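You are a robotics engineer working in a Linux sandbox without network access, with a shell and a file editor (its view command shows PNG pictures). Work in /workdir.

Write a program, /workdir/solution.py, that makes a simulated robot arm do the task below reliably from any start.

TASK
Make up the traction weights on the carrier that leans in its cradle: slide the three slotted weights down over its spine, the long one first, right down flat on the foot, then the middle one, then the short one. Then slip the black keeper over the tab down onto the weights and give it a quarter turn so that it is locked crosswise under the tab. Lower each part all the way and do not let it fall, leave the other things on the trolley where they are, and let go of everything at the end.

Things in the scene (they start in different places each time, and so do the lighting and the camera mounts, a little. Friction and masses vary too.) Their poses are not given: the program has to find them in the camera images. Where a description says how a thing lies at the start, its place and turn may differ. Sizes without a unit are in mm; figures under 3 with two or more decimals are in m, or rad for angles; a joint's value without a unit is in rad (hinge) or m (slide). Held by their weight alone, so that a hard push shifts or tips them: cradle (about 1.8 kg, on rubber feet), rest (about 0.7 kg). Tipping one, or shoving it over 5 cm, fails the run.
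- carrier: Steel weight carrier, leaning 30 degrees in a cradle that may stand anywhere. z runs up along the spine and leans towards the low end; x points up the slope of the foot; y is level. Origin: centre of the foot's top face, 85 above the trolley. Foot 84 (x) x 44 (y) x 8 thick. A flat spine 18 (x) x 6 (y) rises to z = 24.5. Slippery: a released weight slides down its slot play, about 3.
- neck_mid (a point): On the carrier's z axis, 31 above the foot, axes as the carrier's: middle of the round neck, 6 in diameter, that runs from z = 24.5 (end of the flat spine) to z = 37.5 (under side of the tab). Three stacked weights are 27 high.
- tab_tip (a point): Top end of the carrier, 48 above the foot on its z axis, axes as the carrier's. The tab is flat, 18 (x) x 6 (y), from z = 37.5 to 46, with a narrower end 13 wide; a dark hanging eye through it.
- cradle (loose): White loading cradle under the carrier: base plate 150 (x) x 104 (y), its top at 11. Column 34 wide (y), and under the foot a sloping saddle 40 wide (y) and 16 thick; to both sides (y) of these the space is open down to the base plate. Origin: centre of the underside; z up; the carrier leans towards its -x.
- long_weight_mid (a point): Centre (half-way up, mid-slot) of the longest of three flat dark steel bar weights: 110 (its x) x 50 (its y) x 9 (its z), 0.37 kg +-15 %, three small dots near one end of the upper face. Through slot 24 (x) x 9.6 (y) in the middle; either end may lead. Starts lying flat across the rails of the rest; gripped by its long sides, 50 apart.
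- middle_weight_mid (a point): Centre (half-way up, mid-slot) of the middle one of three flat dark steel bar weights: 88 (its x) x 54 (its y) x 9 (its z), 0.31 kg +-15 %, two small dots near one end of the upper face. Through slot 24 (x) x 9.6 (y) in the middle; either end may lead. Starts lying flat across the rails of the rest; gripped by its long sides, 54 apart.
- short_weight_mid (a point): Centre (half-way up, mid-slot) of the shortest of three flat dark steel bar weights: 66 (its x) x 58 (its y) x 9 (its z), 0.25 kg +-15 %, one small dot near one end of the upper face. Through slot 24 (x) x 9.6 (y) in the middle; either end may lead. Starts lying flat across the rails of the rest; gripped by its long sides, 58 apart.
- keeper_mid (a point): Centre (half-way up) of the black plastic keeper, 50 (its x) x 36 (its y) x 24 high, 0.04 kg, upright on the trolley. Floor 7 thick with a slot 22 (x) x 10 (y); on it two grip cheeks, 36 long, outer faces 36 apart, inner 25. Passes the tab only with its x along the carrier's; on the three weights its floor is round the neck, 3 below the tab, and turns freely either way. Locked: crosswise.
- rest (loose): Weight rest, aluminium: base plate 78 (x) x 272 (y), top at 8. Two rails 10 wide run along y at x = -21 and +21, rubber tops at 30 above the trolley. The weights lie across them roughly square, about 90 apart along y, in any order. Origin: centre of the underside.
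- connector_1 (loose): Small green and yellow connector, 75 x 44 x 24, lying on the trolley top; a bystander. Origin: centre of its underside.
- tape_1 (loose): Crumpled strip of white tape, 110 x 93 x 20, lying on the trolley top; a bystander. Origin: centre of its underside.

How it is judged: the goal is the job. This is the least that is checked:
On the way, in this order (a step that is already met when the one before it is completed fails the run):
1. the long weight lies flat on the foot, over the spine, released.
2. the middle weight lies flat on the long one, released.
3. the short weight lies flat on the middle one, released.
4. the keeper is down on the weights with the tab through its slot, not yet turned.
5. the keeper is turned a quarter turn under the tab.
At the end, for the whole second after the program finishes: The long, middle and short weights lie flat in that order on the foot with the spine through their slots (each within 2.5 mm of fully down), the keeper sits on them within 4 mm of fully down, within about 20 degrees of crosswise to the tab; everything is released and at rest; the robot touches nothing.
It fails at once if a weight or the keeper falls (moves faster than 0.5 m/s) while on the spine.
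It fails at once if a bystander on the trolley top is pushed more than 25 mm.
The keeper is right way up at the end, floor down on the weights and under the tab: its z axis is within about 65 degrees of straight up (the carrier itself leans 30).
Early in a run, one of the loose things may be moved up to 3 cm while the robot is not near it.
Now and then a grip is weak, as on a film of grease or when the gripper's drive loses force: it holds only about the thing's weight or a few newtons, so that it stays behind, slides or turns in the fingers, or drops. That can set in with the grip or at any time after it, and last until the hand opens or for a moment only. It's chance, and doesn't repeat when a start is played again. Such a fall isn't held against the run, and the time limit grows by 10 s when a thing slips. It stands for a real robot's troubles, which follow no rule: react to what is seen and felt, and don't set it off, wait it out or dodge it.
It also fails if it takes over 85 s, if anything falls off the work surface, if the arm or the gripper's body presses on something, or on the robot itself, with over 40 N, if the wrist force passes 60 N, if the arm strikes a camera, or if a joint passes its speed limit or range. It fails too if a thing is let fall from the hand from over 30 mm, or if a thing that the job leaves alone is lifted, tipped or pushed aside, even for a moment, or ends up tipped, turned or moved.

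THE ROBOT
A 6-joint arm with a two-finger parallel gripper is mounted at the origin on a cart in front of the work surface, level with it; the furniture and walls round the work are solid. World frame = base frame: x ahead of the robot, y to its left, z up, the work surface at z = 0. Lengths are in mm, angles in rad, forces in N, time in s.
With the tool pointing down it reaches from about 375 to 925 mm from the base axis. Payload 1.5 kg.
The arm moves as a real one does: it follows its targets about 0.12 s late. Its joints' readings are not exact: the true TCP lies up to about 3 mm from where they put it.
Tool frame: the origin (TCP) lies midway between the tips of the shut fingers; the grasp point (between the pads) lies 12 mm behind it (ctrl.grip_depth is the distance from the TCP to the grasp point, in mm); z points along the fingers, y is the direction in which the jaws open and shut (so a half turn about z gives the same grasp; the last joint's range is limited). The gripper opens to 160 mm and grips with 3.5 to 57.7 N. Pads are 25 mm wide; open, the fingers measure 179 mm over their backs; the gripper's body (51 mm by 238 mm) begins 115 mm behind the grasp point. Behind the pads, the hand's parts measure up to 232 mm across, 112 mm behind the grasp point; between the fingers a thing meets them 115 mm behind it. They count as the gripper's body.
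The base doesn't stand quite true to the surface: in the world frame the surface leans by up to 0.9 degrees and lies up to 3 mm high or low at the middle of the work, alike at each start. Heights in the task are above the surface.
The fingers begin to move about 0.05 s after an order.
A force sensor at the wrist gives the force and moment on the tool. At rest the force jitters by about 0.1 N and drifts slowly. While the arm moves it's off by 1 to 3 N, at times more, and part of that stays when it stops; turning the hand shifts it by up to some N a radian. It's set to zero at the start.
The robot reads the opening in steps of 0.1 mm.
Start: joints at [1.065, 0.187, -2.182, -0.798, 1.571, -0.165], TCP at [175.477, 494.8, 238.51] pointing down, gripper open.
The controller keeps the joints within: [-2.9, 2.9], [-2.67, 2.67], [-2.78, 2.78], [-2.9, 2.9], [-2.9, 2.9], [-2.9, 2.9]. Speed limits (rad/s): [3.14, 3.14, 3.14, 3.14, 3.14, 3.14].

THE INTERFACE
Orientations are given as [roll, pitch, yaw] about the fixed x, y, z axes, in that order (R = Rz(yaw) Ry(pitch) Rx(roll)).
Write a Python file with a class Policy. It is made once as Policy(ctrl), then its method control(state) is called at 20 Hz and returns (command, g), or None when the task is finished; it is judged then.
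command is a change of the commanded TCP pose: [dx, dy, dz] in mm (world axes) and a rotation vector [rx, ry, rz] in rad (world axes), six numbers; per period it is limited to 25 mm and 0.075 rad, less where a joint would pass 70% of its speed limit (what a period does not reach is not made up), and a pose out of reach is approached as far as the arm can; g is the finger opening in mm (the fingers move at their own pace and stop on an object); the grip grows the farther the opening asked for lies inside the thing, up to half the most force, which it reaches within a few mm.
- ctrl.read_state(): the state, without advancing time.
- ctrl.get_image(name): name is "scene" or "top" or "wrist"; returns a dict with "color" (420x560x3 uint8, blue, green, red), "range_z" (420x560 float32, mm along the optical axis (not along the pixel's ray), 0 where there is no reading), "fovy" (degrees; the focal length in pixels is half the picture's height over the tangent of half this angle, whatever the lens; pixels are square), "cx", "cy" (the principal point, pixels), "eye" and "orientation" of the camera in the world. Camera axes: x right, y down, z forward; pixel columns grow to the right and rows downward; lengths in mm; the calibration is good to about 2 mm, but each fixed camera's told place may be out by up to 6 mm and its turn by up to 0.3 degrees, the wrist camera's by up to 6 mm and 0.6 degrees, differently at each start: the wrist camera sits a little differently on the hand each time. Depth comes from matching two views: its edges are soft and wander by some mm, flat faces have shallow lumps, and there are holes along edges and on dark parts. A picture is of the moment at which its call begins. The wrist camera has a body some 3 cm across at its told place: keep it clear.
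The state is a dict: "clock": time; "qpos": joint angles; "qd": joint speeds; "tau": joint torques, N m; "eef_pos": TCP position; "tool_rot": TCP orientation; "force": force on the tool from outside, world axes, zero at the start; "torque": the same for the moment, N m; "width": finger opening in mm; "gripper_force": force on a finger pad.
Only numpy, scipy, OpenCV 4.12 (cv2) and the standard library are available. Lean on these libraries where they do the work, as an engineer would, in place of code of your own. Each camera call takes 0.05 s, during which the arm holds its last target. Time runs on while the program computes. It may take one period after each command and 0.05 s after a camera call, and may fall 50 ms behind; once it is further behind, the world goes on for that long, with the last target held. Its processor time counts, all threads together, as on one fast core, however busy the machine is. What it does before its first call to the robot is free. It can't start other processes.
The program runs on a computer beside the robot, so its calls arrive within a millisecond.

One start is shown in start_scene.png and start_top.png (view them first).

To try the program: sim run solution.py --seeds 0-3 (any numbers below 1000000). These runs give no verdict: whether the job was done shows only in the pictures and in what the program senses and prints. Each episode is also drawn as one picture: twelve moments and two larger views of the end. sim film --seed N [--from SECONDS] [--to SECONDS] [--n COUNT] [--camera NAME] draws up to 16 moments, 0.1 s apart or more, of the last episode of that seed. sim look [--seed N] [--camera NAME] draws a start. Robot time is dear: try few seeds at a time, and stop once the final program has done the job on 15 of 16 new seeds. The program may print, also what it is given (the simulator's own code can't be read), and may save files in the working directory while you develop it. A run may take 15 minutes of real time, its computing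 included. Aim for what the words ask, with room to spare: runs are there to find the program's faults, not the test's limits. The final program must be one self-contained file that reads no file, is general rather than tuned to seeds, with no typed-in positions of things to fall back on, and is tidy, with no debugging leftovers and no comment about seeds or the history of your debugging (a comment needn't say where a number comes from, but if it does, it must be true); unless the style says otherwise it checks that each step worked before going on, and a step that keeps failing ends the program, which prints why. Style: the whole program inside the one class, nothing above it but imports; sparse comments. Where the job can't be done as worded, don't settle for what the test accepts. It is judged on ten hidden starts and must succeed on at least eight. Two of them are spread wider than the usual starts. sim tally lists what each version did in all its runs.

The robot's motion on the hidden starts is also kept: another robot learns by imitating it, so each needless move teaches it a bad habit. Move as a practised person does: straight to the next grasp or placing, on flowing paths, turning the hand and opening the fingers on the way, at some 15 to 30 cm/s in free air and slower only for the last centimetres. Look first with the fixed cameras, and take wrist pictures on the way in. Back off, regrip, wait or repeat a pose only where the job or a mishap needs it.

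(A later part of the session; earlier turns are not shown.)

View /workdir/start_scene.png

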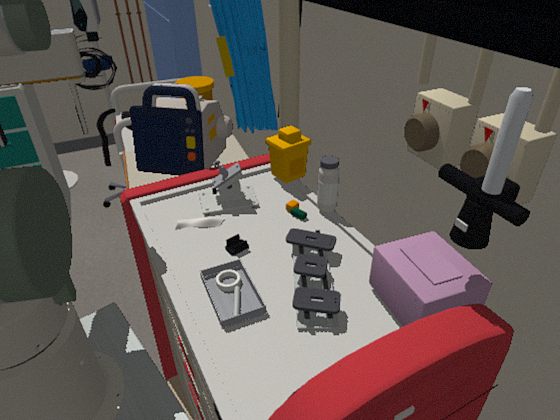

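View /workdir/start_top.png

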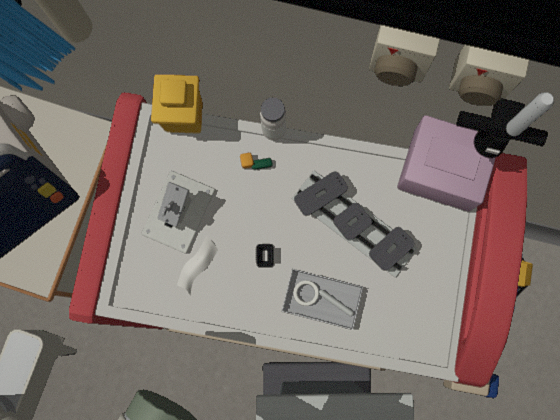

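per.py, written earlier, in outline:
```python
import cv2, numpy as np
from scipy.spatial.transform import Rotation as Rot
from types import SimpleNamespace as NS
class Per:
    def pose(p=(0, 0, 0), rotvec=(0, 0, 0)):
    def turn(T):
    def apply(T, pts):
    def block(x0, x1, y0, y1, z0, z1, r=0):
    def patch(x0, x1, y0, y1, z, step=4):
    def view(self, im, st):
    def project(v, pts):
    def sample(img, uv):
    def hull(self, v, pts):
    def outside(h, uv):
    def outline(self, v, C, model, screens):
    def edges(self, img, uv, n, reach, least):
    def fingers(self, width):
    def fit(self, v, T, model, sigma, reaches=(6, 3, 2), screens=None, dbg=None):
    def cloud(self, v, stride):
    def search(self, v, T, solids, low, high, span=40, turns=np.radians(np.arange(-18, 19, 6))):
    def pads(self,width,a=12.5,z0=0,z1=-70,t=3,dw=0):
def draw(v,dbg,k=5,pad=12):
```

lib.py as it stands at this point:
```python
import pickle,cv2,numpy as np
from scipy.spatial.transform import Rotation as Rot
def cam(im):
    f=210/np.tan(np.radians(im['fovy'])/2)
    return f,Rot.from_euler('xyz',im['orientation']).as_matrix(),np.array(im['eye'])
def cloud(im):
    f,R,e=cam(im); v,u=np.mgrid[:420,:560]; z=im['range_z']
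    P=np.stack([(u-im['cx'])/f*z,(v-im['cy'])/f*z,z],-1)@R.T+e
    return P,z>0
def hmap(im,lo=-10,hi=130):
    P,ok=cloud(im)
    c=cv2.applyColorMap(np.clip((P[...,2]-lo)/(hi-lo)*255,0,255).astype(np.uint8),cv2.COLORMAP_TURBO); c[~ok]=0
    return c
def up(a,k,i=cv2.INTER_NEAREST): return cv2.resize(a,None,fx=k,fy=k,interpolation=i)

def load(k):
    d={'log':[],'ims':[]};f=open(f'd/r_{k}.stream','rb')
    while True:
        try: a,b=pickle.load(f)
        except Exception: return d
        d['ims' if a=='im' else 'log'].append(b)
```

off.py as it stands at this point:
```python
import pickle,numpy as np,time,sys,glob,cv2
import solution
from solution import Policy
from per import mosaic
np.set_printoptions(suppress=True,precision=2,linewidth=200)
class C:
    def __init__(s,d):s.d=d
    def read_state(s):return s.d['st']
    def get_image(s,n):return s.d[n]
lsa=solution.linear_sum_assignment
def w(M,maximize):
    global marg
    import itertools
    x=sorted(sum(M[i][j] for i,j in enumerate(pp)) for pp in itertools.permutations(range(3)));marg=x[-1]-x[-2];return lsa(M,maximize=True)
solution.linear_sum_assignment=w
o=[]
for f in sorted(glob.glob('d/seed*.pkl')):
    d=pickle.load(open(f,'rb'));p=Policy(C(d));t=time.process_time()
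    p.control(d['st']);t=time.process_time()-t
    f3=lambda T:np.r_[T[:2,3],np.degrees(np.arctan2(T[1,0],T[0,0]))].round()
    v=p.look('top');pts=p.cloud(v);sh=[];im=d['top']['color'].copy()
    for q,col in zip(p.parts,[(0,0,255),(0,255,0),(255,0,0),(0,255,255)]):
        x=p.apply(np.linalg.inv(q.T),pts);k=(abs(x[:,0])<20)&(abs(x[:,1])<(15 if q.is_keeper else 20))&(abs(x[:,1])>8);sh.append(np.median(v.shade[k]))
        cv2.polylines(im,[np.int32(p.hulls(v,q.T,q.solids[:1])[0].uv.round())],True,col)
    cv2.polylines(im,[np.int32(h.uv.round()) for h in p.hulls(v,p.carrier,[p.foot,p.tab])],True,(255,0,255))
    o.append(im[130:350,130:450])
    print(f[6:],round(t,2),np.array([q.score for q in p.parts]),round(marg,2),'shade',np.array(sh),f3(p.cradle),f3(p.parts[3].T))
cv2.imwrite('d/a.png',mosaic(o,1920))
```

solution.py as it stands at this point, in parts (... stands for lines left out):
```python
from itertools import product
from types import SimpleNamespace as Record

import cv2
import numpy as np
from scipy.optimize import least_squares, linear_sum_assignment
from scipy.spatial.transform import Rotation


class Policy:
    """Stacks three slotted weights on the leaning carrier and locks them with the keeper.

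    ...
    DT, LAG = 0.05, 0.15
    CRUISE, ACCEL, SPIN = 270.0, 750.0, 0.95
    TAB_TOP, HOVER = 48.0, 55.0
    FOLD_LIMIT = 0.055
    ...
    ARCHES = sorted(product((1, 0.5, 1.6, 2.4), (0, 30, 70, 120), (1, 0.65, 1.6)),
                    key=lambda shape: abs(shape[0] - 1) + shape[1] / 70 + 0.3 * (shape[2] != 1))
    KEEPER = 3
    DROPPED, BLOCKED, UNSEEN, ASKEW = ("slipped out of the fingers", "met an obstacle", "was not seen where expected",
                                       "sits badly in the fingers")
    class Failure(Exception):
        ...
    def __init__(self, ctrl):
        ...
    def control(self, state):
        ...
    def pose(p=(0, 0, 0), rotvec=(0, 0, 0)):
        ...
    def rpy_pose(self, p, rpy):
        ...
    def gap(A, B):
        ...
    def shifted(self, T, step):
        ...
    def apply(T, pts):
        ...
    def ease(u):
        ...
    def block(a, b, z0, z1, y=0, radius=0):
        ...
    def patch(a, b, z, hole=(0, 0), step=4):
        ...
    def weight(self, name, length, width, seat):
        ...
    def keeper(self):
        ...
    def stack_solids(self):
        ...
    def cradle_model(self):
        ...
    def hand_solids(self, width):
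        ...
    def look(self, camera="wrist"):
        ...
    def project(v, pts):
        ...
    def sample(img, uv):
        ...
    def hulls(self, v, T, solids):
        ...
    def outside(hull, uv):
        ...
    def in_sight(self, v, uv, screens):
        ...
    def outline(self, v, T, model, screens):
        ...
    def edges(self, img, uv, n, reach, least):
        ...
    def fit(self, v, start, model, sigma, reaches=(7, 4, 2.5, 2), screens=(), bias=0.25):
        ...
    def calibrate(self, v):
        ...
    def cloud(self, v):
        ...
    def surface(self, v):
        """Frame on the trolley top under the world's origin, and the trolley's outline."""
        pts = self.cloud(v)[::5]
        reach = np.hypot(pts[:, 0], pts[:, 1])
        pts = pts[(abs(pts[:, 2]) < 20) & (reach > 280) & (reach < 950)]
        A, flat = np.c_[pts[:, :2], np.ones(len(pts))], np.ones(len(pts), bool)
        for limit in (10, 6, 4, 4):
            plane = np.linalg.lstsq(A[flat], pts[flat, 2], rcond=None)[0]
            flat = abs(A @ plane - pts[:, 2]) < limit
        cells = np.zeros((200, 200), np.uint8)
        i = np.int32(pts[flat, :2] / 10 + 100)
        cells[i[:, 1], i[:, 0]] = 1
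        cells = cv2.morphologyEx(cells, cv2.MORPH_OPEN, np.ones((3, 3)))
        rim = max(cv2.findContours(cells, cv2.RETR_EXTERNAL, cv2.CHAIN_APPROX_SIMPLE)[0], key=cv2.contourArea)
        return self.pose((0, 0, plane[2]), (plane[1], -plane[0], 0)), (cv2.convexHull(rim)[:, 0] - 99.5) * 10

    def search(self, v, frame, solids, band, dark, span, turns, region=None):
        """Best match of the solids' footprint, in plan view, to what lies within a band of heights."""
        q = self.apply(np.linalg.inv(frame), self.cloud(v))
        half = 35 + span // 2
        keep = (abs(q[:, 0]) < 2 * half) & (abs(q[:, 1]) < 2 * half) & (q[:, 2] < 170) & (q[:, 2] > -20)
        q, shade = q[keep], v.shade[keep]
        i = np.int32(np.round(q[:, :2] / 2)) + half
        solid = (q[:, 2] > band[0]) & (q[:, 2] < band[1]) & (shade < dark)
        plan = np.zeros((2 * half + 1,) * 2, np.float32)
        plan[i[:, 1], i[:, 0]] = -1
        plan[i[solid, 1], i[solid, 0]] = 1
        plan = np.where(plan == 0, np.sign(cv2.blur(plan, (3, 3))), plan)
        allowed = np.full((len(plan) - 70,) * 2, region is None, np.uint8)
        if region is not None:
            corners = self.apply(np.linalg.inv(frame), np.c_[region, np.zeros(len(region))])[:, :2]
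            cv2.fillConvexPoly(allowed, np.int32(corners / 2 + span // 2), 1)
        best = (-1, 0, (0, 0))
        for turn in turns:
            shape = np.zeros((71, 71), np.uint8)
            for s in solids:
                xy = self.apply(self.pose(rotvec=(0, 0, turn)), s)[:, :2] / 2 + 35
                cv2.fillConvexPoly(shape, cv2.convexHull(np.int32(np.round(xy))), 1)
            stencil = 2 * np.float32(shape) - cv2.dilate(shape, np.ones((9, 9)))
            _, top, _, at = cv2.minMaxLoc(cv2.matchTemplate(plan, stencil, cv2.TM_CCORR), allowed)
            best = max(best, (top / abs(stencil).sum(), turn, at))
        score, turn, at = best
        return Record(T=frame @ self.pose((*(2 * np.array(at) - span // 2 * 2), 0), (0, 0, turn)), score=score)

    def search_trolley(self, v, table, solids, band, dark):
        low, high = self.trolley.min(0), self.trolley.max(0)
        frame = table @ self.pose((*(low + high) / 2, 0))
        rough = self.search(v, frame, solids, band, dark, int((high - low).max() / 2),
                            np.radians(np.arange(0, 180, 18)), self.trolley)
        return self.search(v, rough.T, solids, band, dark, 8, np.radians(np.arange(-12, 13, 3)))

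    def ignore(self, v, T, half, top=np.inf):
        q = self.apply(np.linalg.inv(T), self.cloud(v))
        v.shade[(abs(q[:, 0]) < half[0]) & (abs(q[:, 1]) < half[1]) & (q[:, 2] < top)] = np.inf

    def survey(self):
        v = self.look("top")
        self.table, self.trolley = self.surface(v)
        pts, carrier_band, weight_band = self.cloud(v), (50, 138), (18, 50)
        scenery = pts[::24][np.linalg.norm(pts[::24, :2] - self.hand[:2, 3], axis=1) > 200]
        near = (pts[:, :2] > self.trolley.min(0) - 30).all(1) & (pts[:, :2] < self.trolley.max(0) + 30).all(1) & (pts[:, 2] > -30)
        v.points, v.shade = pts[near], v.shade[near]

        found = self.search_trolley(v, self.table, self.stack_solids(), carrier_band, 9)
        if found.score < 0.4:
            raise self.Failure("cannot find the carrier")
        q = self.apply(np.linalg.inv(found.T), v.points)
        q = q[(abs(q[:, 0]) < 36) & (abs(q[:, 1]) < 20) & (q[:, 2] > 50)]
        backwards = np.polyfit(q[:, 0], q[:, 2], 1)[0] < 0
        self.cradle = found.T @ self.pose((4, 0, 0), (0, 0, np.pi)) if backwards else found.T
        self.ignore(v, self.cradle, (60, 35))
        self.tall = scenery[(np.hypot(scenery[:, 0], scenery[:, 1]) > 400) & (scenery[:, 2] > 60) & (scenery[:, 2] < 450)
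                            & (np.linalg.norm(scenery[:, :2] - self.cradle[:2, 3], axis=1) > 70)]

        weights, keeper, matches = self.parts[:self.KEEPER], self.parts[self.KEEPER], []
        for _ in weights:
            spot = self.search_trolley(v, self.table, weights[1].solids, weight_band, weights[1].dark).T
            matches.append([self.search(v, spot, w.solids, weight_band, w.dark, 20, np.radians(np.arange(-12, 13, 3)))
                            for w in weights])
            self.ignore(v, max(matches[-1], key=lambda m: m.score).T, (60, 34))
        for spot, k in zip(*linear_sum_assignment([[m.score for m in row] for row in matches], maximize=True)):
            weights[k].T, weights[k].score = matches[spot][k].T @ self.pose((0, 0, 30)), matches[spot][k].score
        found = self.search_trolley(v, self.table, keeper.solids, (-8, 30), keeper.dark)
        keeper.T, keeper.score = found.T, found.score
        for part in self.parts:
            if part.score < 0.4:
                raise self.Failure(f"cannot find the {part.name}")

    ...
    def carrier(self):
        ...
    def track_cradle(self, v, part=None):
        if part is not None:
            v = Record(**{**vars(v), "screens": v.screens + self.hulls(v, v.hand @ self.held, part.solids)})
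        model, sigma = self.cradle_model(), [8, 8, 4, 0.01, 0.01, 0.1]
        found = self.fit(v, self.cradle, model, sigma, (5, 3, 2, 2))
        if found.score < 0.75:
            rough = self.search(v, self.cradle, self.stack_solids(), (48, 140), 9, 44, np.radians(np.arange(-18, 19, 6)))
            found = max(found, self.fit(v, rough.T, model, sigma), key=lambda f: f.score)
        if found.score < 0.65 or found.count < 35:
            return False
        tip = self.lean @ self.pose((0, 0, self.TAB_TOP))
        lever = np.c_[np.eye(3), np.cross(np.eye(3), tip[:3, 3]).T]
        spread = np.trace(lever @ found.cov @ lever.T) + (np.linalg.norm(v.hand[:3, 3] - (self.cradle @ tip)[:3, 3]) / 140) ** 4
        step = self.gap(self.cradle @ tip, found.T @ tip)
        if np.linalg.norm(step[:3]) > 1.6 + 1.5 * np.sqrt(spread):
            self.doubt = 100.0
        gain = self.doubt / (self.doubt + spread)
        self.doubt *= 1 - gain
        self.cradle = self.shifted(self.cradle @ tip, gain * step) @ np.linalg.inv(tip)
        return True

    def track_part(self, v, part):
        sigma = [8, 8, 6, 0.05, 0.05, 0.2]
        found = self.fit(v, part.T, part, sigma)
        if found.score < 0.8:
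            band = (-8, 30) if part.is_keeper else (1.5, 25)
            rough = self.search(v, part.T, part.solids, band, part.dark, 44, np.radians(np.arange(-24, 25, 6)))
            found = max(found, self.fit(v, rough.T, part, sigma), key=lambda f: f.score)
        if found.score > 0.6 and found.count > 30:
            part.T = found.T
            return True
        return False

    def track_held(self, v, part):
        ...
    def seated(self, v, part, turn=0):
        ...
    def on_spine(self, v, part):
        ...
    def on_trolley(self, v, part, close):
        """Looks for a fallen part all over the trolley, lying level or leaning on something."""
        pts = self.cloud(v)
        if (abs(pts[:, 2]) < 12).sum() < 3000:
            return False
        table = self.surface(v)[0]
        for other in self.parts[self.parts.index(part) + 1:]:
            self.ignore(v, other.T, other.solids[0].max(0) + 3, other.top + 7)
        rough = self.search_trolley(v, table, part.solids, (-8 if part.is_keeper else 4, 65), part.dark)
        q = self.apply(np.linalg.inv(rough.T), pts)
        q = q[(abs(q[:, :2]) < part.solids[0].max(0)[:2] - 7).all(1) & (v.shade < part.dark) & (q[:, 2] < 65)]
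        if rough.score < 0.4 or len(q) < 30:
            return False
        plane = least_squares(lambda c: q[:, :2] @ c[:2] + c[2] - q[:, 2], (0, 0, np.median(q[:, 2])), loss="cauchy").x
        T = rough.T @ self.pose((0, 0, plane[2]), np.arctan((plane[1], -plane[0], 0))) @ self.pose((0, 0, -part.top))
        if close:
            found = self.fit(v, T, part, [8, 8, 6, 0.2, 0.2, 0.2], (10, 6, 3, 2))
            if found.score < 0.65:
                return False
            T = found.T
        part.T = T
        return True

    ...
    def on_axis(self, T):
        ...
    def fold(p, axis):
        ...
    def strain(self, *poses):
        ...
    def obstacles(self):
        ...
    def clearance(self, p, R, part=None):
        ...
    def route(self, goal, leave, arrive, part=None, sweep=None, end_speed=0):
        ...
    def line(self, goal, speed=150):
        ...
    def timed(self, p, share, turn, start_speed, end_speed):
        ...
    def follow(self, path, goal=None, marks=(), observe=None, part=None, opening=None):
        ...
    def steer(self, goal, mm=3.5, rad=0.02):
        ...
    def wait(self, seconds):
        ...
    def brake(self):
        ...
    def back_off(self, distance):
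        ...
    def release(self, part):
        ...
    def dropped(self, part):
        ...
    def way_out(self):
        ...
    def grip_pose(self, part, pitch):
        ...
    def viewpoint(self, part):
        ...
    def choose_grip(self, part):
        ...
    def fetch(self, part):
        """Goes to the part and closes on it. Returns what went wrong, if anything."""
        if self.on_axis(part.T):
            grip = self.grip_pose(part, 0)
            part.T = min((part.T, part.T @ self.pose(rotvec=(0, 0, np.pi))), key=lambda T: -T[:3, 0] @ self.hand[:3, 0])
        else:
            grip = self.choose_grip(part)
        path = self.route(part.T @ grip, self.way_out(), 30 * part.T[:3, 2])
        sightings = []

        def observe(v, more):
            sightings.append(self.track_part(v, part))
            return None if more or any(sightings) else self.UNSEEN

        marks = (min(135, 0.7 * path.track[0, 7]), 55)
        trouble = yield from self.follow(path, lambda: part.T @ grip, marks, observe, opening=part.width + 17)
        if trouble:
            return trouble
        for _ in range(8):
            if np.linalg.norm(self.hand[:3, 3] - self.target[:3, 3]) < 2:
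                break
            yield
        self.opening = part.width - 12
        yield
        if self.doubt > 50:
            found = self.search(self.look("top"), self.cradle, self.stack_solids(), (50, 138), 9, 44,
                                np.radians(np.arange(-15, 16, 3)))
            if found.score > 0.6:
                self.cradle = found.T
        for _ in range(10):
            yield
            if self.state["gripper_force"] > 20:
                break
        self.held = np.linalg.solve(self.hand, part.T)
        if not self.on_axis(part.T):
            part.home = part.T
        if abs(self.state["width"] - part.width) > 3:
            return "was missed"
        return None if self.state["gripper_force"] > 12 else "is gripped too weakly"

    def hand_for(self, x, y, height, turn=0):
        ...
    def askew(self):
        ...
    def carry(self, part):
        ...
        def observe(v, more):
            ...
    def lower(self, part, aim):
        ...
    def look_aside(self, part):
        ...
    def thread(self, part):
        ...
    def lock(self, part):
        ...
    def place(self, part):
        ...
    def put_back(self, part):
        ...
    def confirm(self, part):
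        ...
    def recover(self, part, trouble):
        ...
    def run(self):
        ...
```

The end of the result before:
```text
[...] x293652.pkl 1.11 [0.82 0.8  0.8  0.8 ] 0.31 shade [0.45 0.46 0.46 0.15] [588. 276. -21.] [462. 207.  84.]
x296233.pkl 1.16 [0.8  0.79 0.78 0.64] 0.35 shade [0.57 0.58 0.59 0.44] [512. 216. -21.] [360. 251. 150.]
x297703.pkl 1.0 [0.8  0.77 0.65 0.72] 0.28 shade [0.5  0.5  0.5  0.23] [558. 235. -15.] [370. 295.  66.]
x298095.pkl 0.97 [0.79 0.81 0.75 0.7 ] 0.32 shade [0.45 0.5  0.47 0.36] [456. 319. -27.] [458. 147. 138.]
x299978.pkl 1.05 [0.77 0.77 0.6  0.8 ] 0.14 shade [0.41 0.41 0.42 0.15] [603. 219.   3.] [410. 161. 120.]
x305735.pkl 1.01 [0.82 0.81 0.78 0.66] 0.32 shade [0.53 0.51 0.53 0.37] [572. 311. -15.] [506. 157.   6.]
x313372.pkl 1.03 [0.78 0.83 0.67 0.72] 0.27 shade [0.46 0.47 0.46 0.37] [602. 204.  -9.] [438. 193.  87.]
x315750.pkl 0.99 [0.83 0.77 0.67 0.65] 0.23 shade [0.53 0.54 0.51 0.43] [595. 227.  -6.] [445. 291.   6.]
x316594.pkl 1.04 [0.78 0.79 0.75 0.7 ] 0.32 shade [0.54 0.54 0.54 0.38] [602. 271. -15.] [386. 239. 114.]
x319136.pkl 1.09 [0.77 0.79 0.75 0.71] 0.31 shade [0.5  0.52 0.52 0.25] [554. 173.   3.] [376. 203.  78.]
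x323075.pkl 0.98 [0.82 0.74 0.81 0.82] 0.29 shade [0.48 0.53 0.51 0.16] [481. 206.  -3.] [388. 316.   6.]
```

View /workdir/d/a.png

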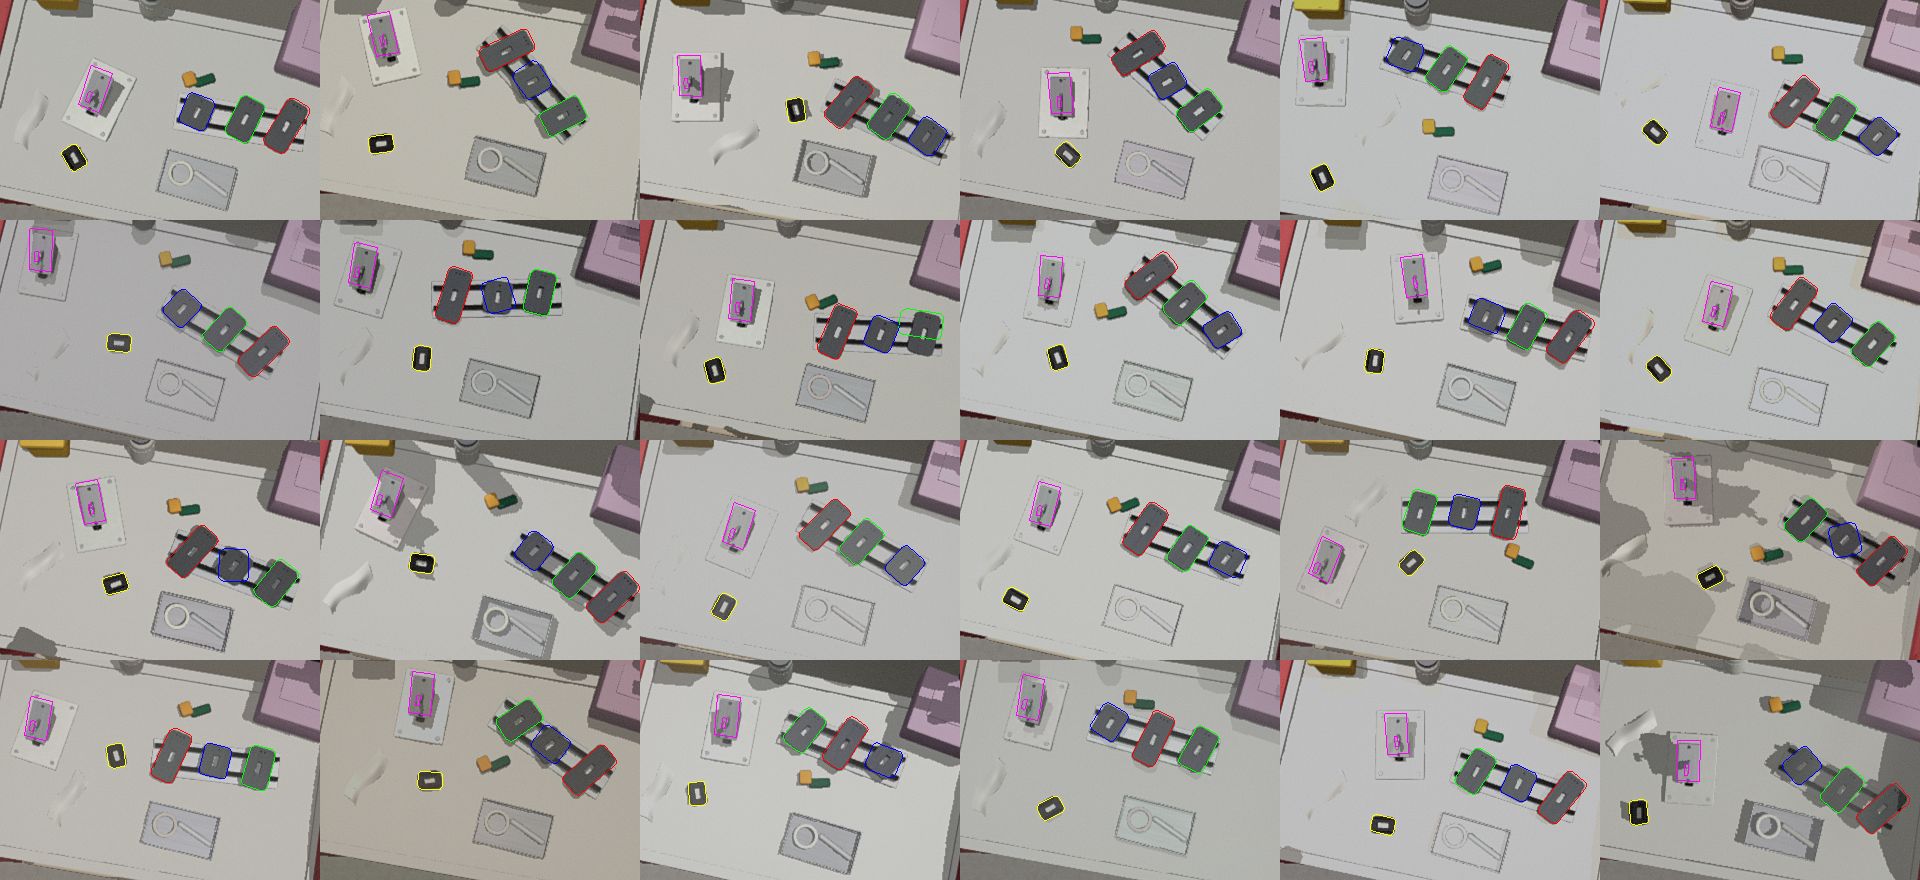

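```bash
cd /workdir; python3 - <<'E'
s=open('solution.py').read()
def rep(a,b,new):
    global s
    i=s.index(a);j=s.index(b,i) if b else len(s);s=s[:i]+new+s[j:]
def sub(a,b):
    global s
    assert s.count(a)==1,a;s=s.replace(a,b)
rep("    def search(","    def ignore(",'''    def search(self, v, frame, solids, band, dark, span, turns, cell=2, region=None):
        """Best match of the solids' footprint, in plan view, to what lies within a band of heights."""
        q = self.apply(np.linalg.inv(frame), self.cloud(v))
        radius, play = 72 // cell, int(span / cell)
        half = radius + play
        keep = (abs(q[:, 0]) < cell * half) & (abs(q[:, 1]) < cell * half) & (q[:, 2] < 170) & (q[:, 2] > -20)
        q, shade, size = q[keep], v.shade[keep], 2 * half + 1
        i = np.int32(np.round(q[:, :2] / cell)) + half
        votes = np.where((q[:, 2] > band[0]) & (q[:, 2] < band[1]) & (shade < dark), 1, -1)
        total, count = (np.float32(np.bincount(i[:, 1] * size + i[:, 0], w, size * size)).reshape(size, size) for w in (votes, None))
        plan = np.where(count > 0, total / np.maximum(count, 1), np.sign(cv2.blur(total, (3, 3))))
        allowed = np.full((2 * play + 1,) * 2, region is None, np.uint8)
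        if region is not None:
            corners = self.apply(np.linalg.inv(frame), np.c_[region, np.zeros(len(region))])[:, :2]
            cv2.fillConvexPoly(allowed, np.int32(corners / cell + play), 1)
        best = (-1, 0, (0, 0))
        for turn in np.radians(turns):
            shape = np.zeros((4 * (2 * radius + 1),) * 2, np.uint8)
            for s in solids:
                xy = 4 * (self.apply(self.pose(rotvec=(0, 0, turn)), s)[:, :2] / cell + radius) + 1.5
                cv2.fillConvexPoly(shape, cv2.convexHull(np.int32(np.round(xy))), 255)
            shape = np.float32(cv2.resize(shape, None, fx=0.25, fy=0.25, interpolation=cv2.INTER_AREA)) / 255
            stencil = 2 * shape - cv2.dilate(shape, np.ones((16 // cell + 1,) * 2))
            _, top, _, at = cv2.minMaxLoc(cv2.matchTemplate(plan, stencil, cv2.TM_CCORR), allowed)
            best = max(best, (top / abs(stencil).sum(), turn, at))
        score, turn, at = best
        return Record(T=frame @ self.pose((*cell * (np.array(at) - play), 0), (0, 0, turn)), score=score)

    def search_trolley(self, v, table, solids, band, darks, turns=range(0, 180, 12)):
        low, high = self.trolley.min(0), self.trolley.max(0)
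        frame, found = table @ self.pose((*(low + high) / 2, 0)), []
        for dark in darks:
            rough = self.search(v, frame, solids, band, dark, (high - low).max() / 2, turns, 4, self.trolley)
            found.append(self.search(v, rough.T, solids, band, dark, 8, range(-9, 10, 3)))
        return max(found, key=lambda f: f.score)

''')
rep("        weights, keeper, matches =","    @property",'''        turns = range(0, 180, 12)
        for part in self.parts:
            found = self.search_trolley(v, self.table, part.solids, (-8, 30) if part.is_keeper else (18, 50), part.darks,
                                        range(0, 180, 12) if part.is_keeper else turns)
            if found.score < 0.4:
                raise self.Failure(f"cannot find the {part.name}")
            part.T = found.T @ self.pose((0, 0, 0 if part.is_keeper else 30))
            part.score = found.score
            self.ignore(v, part.T, part.solids[0].max(0) + 3)
            # The weights lie roughly parallel, which tells the nearly square one's length from its width.
            turns = np.degrees(np.arctan2(part.T[1, 0], part.T[0, 0])) + np.arange(-36, 37, 12)

''')
sub("pts, carrier_band, weight_band = self.cloud(v), (50, 138), (18, 50)","pts = self.cloud(v)")
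sub("self.stack_solids(), carrier_band, 9)","self.stack_solids(), (50, 138), [9])")
sub("import least_squares, linear_sum_assignment","import least_squares")
sub("dark=0.72","darks=[0.72]");sub("dark=0.5,","darks=[0.4, 0.56],")
sub("np.radians(np.arange(-18, 19, 6))","range(-18, 19, 6)")
sub('''            rough = self.search(v, part.T, part.solids, band, part.dark, 44, np.radians(np.arange(-24, 25, 6)))
''','''            rough = max((self.search(v, part.T, part.solids, band, dark, 44, range(-30, 31, 6)) for dark in part.darks),
                        key=lambda f: f.score)
''')
sub("65), part.dark)","65), part.darks)");sub("v.shade < part.dark)","v.shade < part.darks[-1])")
sub('''(50, 138), 9, 44,
                                np.radians(np.arange(-15, 16, 3)))''',"(50, 138), 9, 44, range(-15, 16, 3))")
open('solution.py','w').write(s)
s=open('off.py').read()
s=s[:s.index('lsa=')]+'marg=0\n'+s[s.index('o=[]\nfor f'):]
open('off.py','w').write(s)
E
python3 off.py
```

View /workdir/d/a.png

```text
0.pkl 0.52 [0.82 0.81 0.8  0.81] 0 shade [0.45 0.46 0.47 0.19] [520. 227. -18.] [389. 272.  36.]
1.pkl 0.65 [0.83 0.79 0.73 0.83] 0 shade [0.46 0.47 0.47 0.15] [602. 274.   9.] [388. 286.  99.]
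2.pkl 0.67 [0.82 0.83 0.79 0.84] 0 shade [0.45 0.45 0.44 0.18] [536. 309.   3.] [472.  95.  15.]
3.pkl 0.67 [0.8  0.81 0.75 0.8 ] 0 shade [0.45 0.46 0.46 0.32] [493. 204.   3.] [375. 196.  51.]
4.pkl 0.69 [0.8  0.79 0.77 0.81] 0 shade [0.49 0.49 0.49 0.2 ] [588. 325.   3.] [362. 321.  24.]
5.pkl 0.88 [0.83 0.81 0.76 0.81] 0 shade [0.47 0.47 0.47 0.24] [470. 154. -12.] [437. 305.  48.]
6.pkl 0.77 [0.82 0.8  0.77 0.79] 0 shade [0.55 0.57 0.58 0.4 ] [615. 324.  -3.] [437. 160.  90.]
7.pkl 0.72 [0.84 0.77 0.77 0.84] 0 shade [0.46 0.45 0.46 0.22] [589. 297. -12.] [409. 181. 174.]
x287544.pkl 0.67 [0.82 0.56 0.49 0.82] 0 shade [0.45 0.44 0.43 0.19] [528. 221.  -9.] [394. 281.  15.]
x290560.pkl 0.68 [0.82 0.81 0.71 0.8 ] 0 shade [0.47 0.47 0.46 0.19] [564. 228.  -9.] [409. 217.  18.]
x290647.pkl 0.75 [0.79 0.8  0.78 0.84] 0 shade [0.46 0.48 0.49 0.21] [580. 154.  12.] [416. 238. 174.]
x291853.pkl 0.88 [0.84 0.78 0.75 0.81] 0 shade [0.46 0.45 0.45 0.24] [524. 160. -15.] [406. 288.  39.]
x292481.pkl 0.67 [0.82 0.8  0.77 0.8 ] 0 shade [0.4  0.41 0.41 0.2 ] [581. 227.  12.] [422. 185. 105.]
x293652.pkl 0.76 [0.81 0.81 0.79 0.81] 0 shade [0.45 0.46 0.46 0.15] [588. 276. -18.] [462. 209.  84.]
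x296233.pkl 0.78 [0.81 0.81 0.79 0.74] 0 shade [0.57 0.58 0.59 0.44] [512. 218. -18.] [359. 251. 153.]
x297703.pkl 0.72 [0.82 0.79 0.76 0.81] 0 shade [0.5  0.5  0.5  0.22] [559. 237. -12.] [369. 296.  60.]
x298095.pkl 0.73 [0.82 0.83 0.78 0.78] 0 shade [0.45 0.5  0.47 0.36] [458. 320. -21.] [458. 147. 126.]
x299978.pkl 0.74 [0.77 0.78 0.72 0.86] 0 shade [0.41 0.41 0.41 0.15] [603. 219.   6.] [411. 162. 120.]
x305735.pkl 0.69 [0.83 0.83 0.81 0.78] 0 shade [0.53 0.51 0.53 0.37] [574. 312. -12.] [507. 157.  15.]
x313372.pkl 0.73 [0.8  0.86 0.76 0.81] 0 shade [0.45 0.47 0.46 0.37] [604. 206.  -9.] [438. 195.  96.]
x315750.pkl 0.71 [0.82 0.77 0.75 0.79] 0 shade [0.53 0.54 0.51 0.43] [595. 227.  -6.] [445. 291.  15.]
x316594.pkl 0.69 [0.82 0.82 0.79 0.8 ] 0 shade [0.54 0.54 0.54 0.38] [604. 273. -12.] [386. 241. 120.]
x319136.pkl 0.78 [0.82 0.81 0.76 0.81] 0 shade [0.5  0.52 0.52 0.24] [554. 173.   0.] [376. 203.  84.]
x323075.pkl 0.71 [0.83 0.76 0.84 0.84] 0 shade [0.48 0.53 0.51 0.16] [481. 208.   0.] [387. 316.   0.]
```

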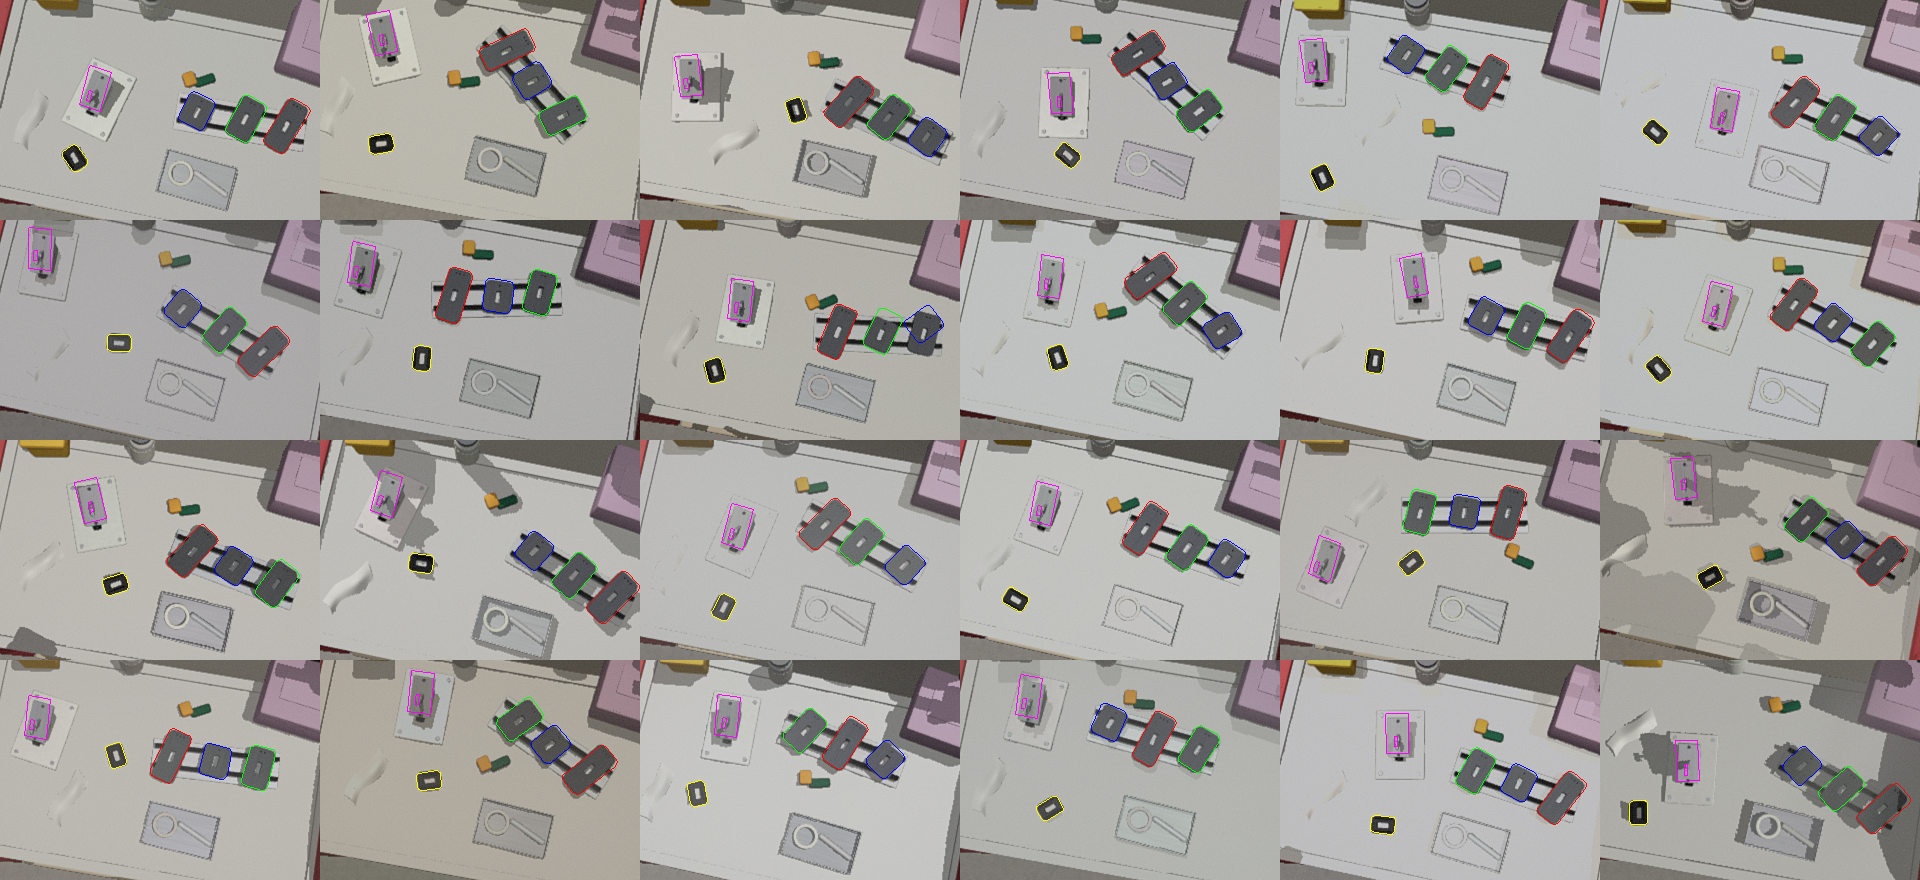

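```bash
cd /workdir; python3 - <<'E'
s=open('solution.py').read()
s=s.replace("""        i = np.int32(pts[flat, :2] / 10 + 100)
""","""        height = pts[:, 2] - A @ plane
        i = np.int32(pts[abs(height) < 8, :2] / 10 + 100)
""").replace("cv2.morphologyEx(cells, cv2.MORPH_OPEN, np.ones((3, 3)))","cv2.morphologyEx(cv2.dilate(cells, np.ones((3, 3))), cv2.MORPH_OPEN, np.ones((5, 5)))")
open('solution.py','w').write(s)
s=open('off.py').read()
s=s.replace("    o.append(im[130:350,130:450])","    cv2.polylines(im,[np.int32(p.hulls(v,np.eye(4),[np.c_[p.trolley,0*p.trolley[:,0]]])[0].uv)],True,(0,128,255));o.append(up(im,.57,cv2.INTER_AREA))").replace("from per import mosaic","from per import mosaic\nfrom lib import up")
open('off.py','w').write(s)
E
python3 off.py | cut -c1-50
```

View /workdir/d/a.png

```text
0.pkl 0.52 [0.83 0.81 0.8  0.82] 0 shade [0.45 0.4
1.pkl 0.61 [0.84 0.8  0.73 0.81] 0 shade [0.46 0.4
2.pkl 0.59 [0.82 0.83 0.79 0.83] 0 shade [0.45 0.4
3.pkl 0.59 [0.8  0.8  0.75 0.81] 0 shade [0.45 0.4
4.pkl 0.65 [0.82 0.79 0.77 0.8 ] 0 shade [0.49 0.4
5.pkl 0.75 [0.83 0.8  0.78 0.81] 0 shade [0.47 0.4
6.pkl 0.66 [0.83 0.8  0.78 0.76] 0 shade [0.55 0.5
7.pkl 0.62 [0.84 0.76 0.75 0.83] 0 shade [0.46 0.4
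x287544.pkl 0.62 [0.82 0.8  0.74 0.83] 0 shade [0.
x290560.pkl 0.61 [0.82 0.8  0.71 0.79] 0 shade [0.
x290647.pkl 0.62 [0.8  0.79 0.77 0.82] 0 shade [0.
x291853.pkl 0.8 [0.84 0.79 0.75 0.81] 0 shade [0.4
x292481.pkl 0.61 [0.82 0.81 0.77 0.81] 0 shade [0.
x293652.pkl 0.69 [0.81 0.83 0.79 0.81] 0 shade [0.
x296233.pkl 0.69 [0.8  0.81 0.8  0.74] 0 shade [0.
x297703.pkl 0.64 [0.83 0.79 0.76 0.82] 0 shade [0.
x298095.pkl 0.65 [0.81 0.81 0.78 0.78] 0 shade [0.
x299978.pkl 0.69 [0.76 0.78 0.71 0.87] 0 shade [0.
x305735.pkl 0.65 [0.84 0.83 0.81 0.78] 0 shade [0.
x313372.pkl 0.71 [0.8  0.85 0.76 0.8 ] 0 shade [0.
x315750.pkl 0.68 [0.81 0.77 0.74 0.76] 0 shade [0.
x316594.pkl 0.67 [0.82 0.81 0.79 0.79] 0 shade [0.
x319136.pkl 0.75 [0.83 0.81 0.76 0.81] 0 shade [0.
x323075.pkl 0.69 [0.82 0.75 0.84 0.84] 0 shade [0.
```

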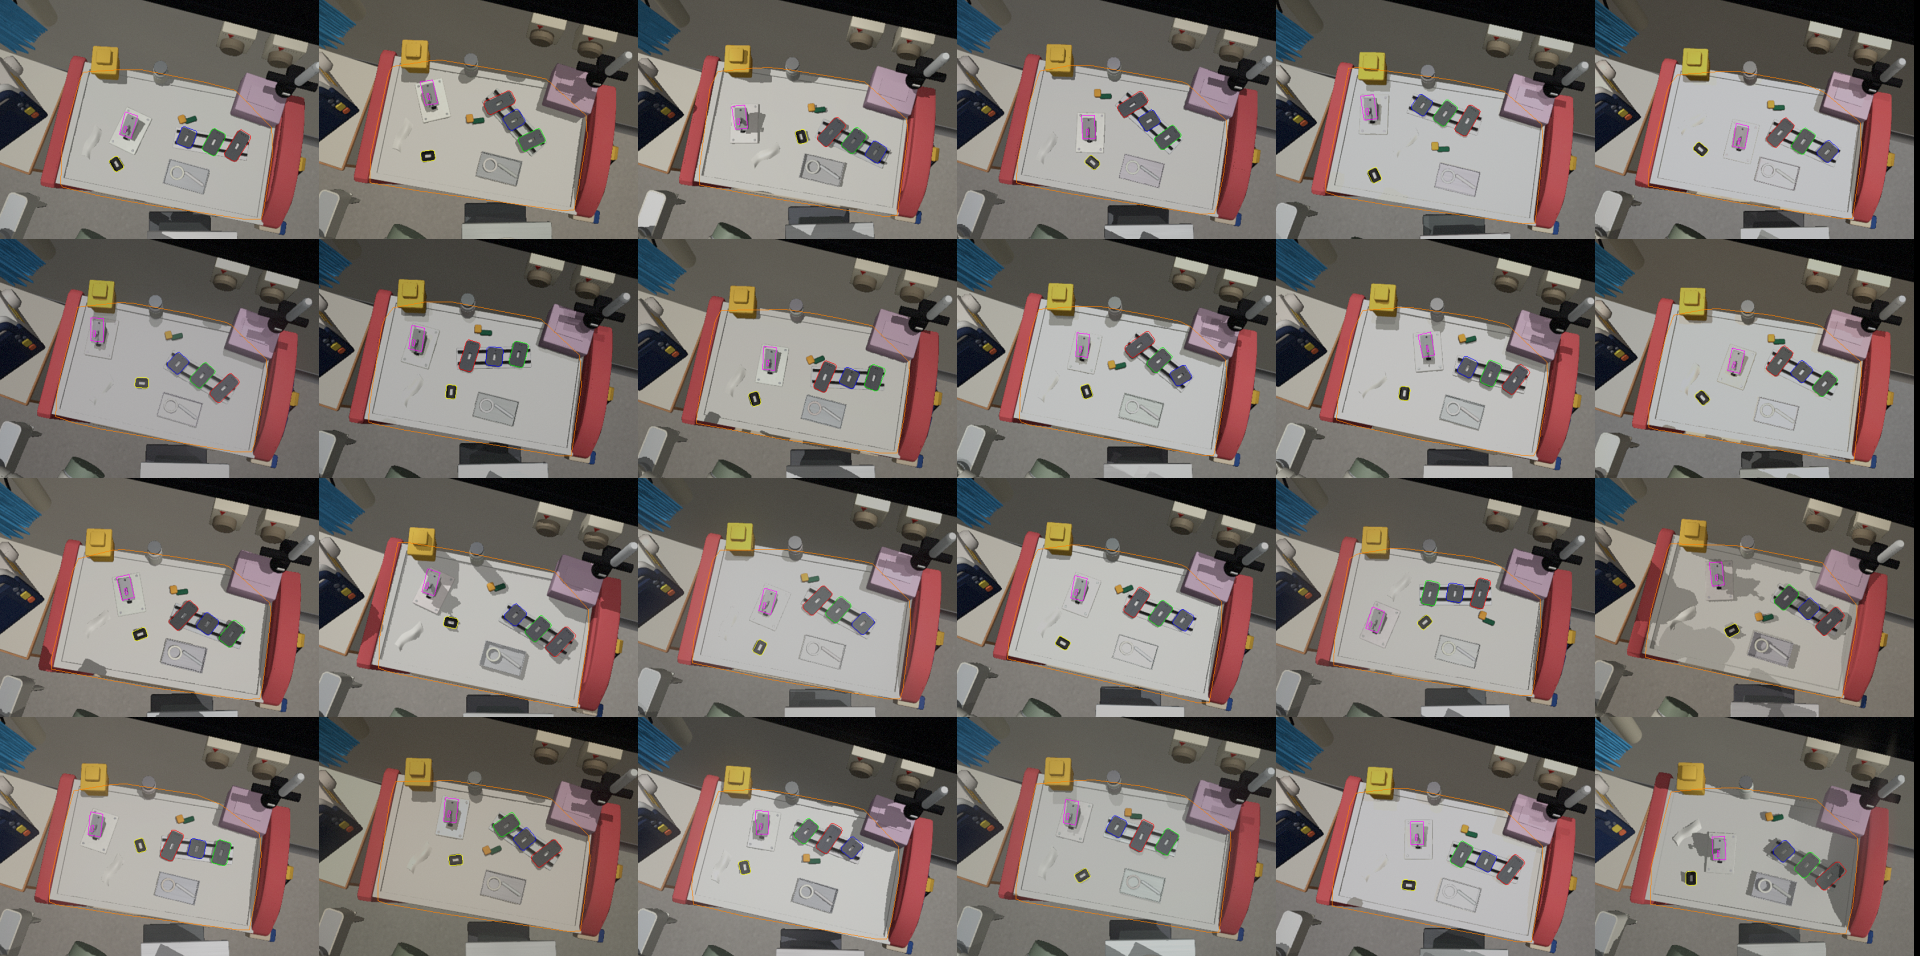

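```bash
cd /workdir; cat > off3.py <<'E'
import pickle,numpy as np,time,glob,copy
from solution import Policy,Rotation
np.set_printoptions(suppress=True,precision=2,linewidth=200)
class C:
    def __init__(s,d):s.d=d
    def read_state(s):return s.d['st']
    def get_image(s,n):return s.d[n]
rng=np.random.default_rng(0)
def ev(p,path,part):
    P=path.start[:3,3]+path.track[:,:3];R=Rotation.from_rotvec(path.track[:,3:6]).as_matrix()@path.start[:3,:3]
    room=p.clearance(P[12:53],R[12:53],part) if part else p.clearance(P[12:],R[12:])
    return p.fold(P,R[:,:,2]).max(),room.min(),path.time[-1],path.track[0,7]/np.linalg.norm(P[-1]-P[0])
for f in sorted(glob.glob('d/seed*.pkl')):
    d=pickle.load(open(f,'rb'));p=Policy(C(d));p.control(d['st']);c0=p.cradle;home=p.target;T0=[q.T for q in p.parts]
    for wide in(0,1):
        p.cradle=c0;p.target=home
        for q,T in zip(p.parts,T0):q.T=T
        if wide:
            p.cradle=p.shifted(c0,np.r_[rng.uniform(-40,10),rng.uniform(-30,30),0,0,0,rng.uniform(-.3,.4)])
            p.parts[3].T=p.shifted(T0[3],np.r_[rng.uniform(-25,0),rng.uniform(-10,10),0,0,0,rng.uniform(-3,3)])
        o=[];pit=[];cpu=0
        for j,q in enumerate(p.parts):
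            p.stacked=j;p.doubt=100 if j==0 else .1;p.hand=p.target;p.opening=q.width+17
            t=time.process_time()
            g=p.choose_grip(q);pit.append(round(np.degrees(np.arcsin(-g[0,2]))))
            path=p.route(q.T@g,p.way_out(),30*q.T[:3,2]);cpu=max(cpu,time.process_time()-t);o.append(ev(p,path,None))
            p.hand=p.target=q.T@g;p.held=np.linalg.inv(g)
            sweep=p.carrier[:3,:2]@p.viewpoint(q)[:2] if j==0 else None
            path=p.route(p.hand_for(0,0,55),p.way_out(),(12 if j==0 else 5)*p.carrier[:3,2],q,sweep,30);o.append(ev(p,path,q))
            p.hand=p.target=p.hand_for(0,0,q.seat)
        o=np.array(o);print(f[6:12],wide,p.cradle[:2,3].round(),p.parts[3].T[:2,3].round(),pit,'fold %.3f@%d room %.0f@%d T %.1f detour %.2f@%d cpu %.2f'%(o[:,0].max(),o[:,0].argmax(),o[:,1].min(),o[:,1].argmin(),o[:,2].sum(),o[:,3].max(),o[:,3].argmax(),cpu))
E
python3 off3.py
```

```text
0.pkl 0 [518. 227.] [390. 274.] [0, 0, 0, 0] fold 0.017@1 room 12@5 T 17.5 detour 1.53@4 cpu 0.09
0.pkl 1 [510. 213.] [365. 280.] [0, 0, 0, 0] fold 0.008@1 room 12@7 T 17.0 detour 1.77@4 cpu 0.02
1.pkl 0 [603. 272.] [389. 286.] [0, 0, 0, 0] fold -0.070@3 room 12@3 T 20.2 detour 1.36@6 cpu 0.06
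1.pkl 1 [593. 286.] [387. 292.] [0, 0, 0, 0] fold -0.059@3 room 12@3 T 20.6 detour 1.38@6 cpu 0.01
2.pkl 0 [536. 309.] [472.  93.] [0, 0, 0, 0] fold -0.025@3 room 12@7 T 19.3 detour 1.39@6 cpu 0.07
2.pkl 1 [539. 281.] [451. 100.] [0, 0, 0, 0] fold -0.009@3 room 12@7 T 18.7 detour 1.42@6 cpu 0.02
3.pkl 0 [493. 203.] [376. 196.] [16, 0, 0, 0] fold 0.022@7 room 9@7 T 18.0 detour 1.87@6 cpu 0.08
3.pkl 1 [468. 198.] [354. 199.] [20, 0, 0, 0] fold 0.016@5 room 6@6 T 17.6 detour 1.89@6 cpu 0.04
4.pkl 0 [592. 326.] [362. 320.] [0, 0, 0, 0] fold -0.153@0 room 12@5 T 16.3 detour 1.60@4 cpu 0.06
4.pkl 1 [583. 319.] [362. 324.] [0, 0, 0, 0] fold -0.153@0 room 12@3 T 18.0 detour 1.57@4 cpu 0.01
5.pkl 0 [471. 153.] [437. 305.] [20, 12, 12, 16] fold 0.040@1 room 1@3 T 17.4 detour 1.66@6 cpu 0.13
5.pkl 1 [465. 146.] [431. 306.] [20, 12, 12, 12] fold 0.062@1 room 1@3 T 16.0 detour 1.56@2 cpu 0.05
6.pkl 0 [614. 323.] [438. 161.] [0, 0, 0, 0] fold -0.047@0 room 12@5 T 20.1 detour 1.34@6 cpu 0.11
6.pkl 1 [599. 347.] [422. 162.] [0, 0, 0, 0] fold -0.047@0 room 12@7 T 19.0 detour 1.31@6 cpu 0.03
7.pkl 0 [589. 297.] [410. 182.] [0, 0, 0, 0] fold -0.129@7 room 12@3 T 16.4 detour 1.39@6 cpu 0.06
7.pkl 1 [578. 287.] [407. 176.] [0, 0, 0, 0] fold -0.118@7 room 12@3 T 16.8 detour 1.41@6 cpu 0.01
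x28754 0 [529. 220.] [395. 280.] [0, 0, 0, 0] fold 0.006@3 room 12@7 T 16.6 detour 1.46@6 cpu 0.06
x28754 1 [493. 240.] [376. 288.] [12, 0, 0, 0] fold 0.013@3 room 11@6 T 17.3 detour 1.90@6 cpu 0.04
x29056 0 [565. 228.] [408. 219.] [0, 0, 0, 0] fold -0.070@5 room 10@0 T 17.1 detour 1.44@6 cpu 0.05
x29056 1 [542. 207.] [403. 213.] [0, 0, 0, 0] fold -0.023@5 room 10@0 T 17.3 detour 1.48@6 cpu 0.01
x29064 0 [580. 154.] [416. 237.] [0, 0, 0, 0] fold -0.027@0 room 12@3 T 16.2 detour 1.55@4 cpu 0.08
x29064 1 [560. 136.] [405. 233.] [0, 0, 0, 0] fold -0.027@0 room 12@7 T 16.4 detour 1.83@4 cpu 0.02
x29185 0 [525. 161.] [407. 289.] [12, 0, 0, 0] fold -0.034@1 room 12@5 T 17.0 detour 1.46@4 cpu 0.06
x29185 1 [495. 187.] [385. 291.] [16, 0, 0, 0] fold -0.001@5 room 12@3 T 17.0 detour 1.47@6 cpu 0.02
x29248 0 [577. 228.] [423. 184.] [0, 0, 0, 0] fold 0.008@3 room 12@3 T 18.9 detour 1.44@6 cpu 0.05
x29248 1 [559. 255.] [409. 187.] [0, 0, 0, 0] fold -0.009@2 room 12@7 T 19.3 detour 1.43@6 cpu 0.01
x29365 0 [590. 276.] [461. 209.] [0, 0, 0, 0] fold 0.019@0 room 12@7 T 20.3 detour 1.50@6 cpu 0.12
x29365 1 [597. 274.] [448. 210.] [0, 0, 0, 0] fold 0.019@0 room 12@3 T 18.3 detour 1.45@6 cpu 0.03
x29623 0 [512. 218.] [360. 251.] [0, 0, 0, 0] fold 0.017@5 room 12@7 T 16.2 detour 1.50@2 cpu 0.05
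x29623 1 [493. 232.] [358. 244.] [12, 0, 0, 0] fold 0.001@7 room 12@7 T 17.5 detour 1.62@6 cpu 0.02
x29770 0 [559. 237.] [369. 295.] [0, 0, 0, 0] fold -0.058@5 room 12@7 T 18.3 detour 1.39@6 cpu 0.05
x29770 1 [565. 265.] [365. 305.] [0, 0, 0, 0] fold -0.100@5 room 12@5 T 18.8 detour 1.39@6 cpu 0.01
x29809 0 [457. 322.] [457. 148.] [0, 0, 0, 0] fold 0.001@1 room 12@3 T 17.7 detour 1.73@6 cpu 0.08
x29809 1 [425. 350.] [453. 148.] [8, 0, 0, 0] fold 0.008@1 room 12@5 T 18.3 detour 1.49@2 cpu 0.03
x29997 0 [603. 219.] [410. 163.] [0, 0, 0, 0] fold 0.016@0 room 12@5 T 18.8 detour 1.41@2 cpu 0.09
x29997 1 [603. 244.] [398. 162.] [0, 0, 0, 0] fold 0.016@0 room 12@3 T 19.9 detour 1.38@2 cpu 0.02
x30573 0 [573. 313.] [507. 157.] [0, 0, 0, 0] fold -0.101@3 room 12@5 T 18.2 detour 1.51@6 cpu 0.05
x30573 1 [535. 327.] [483. 161.] [0, 0, 0, 0] fold -0.046@3 room 12@5 T 18.4 detour 1.50@6 cpu 0.01
x31337 0 [603. 205.] [437. 194.] [0, 0, 0, 0] fold -0.016@0 room 12@7 T 18.0 detour 1.59@2 cpu 0.07
x31337 1 [601. 205.] [414. 201.] [0, 0, 0, 0] fold -0.016@0 room 12@3 T 18.9 detour 1.55@2 cpu 0.02
x31575 0 [596. 226.] [444. 292.] [0, 0, 0, 0] fold -0.169@0 room 12@5 T 16.2 detour 1.71@2 cpu 0.07
x31575 1 [573. 222.] [433. 287.] [0, 0, 0, 0] fold -0.127@5 room 12@3 T 18.9 detour 1.69@2 cpu 0.02
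x31659 0 [602. 272.] [386. 241.] [0, 0, 0, 0] fold -0.150@7 room 12@7 T 16.4 detour 1.63@4 cpu 0.06
x31659 1 [607. 256.] [368. 243.] [0, 0, 0, 0] fold -0.110@7 room 12@5 T 16.0 detour 1.88@4 cpu 0.02
x31913 0 [554. 173.] [376. 203.] [0, 0, 0, 0] fold 0.010@7 room 12@7 T 17.7 detour 1.62@2 cpu 0.12
x31913 1 [554. 177.] [361. 209.] [0, 0, 0, 0] fold -0.027@1 room 12@5 T 16.7 detour 1.63@2 cpu 0.03
x32307 0 [482. 208.] [386. 316.] [16, 0, 0, 4] fold 0.016@3 room 10@7 T 17.4 detour 1.51@6 cpu 0.06
x32307 1 [490. 200.] [376. 323.] [16, 0, 0, 8] fold 0.018@6 room 7@7 T 18.3 detour 1.48@6 cpu 0.02
```

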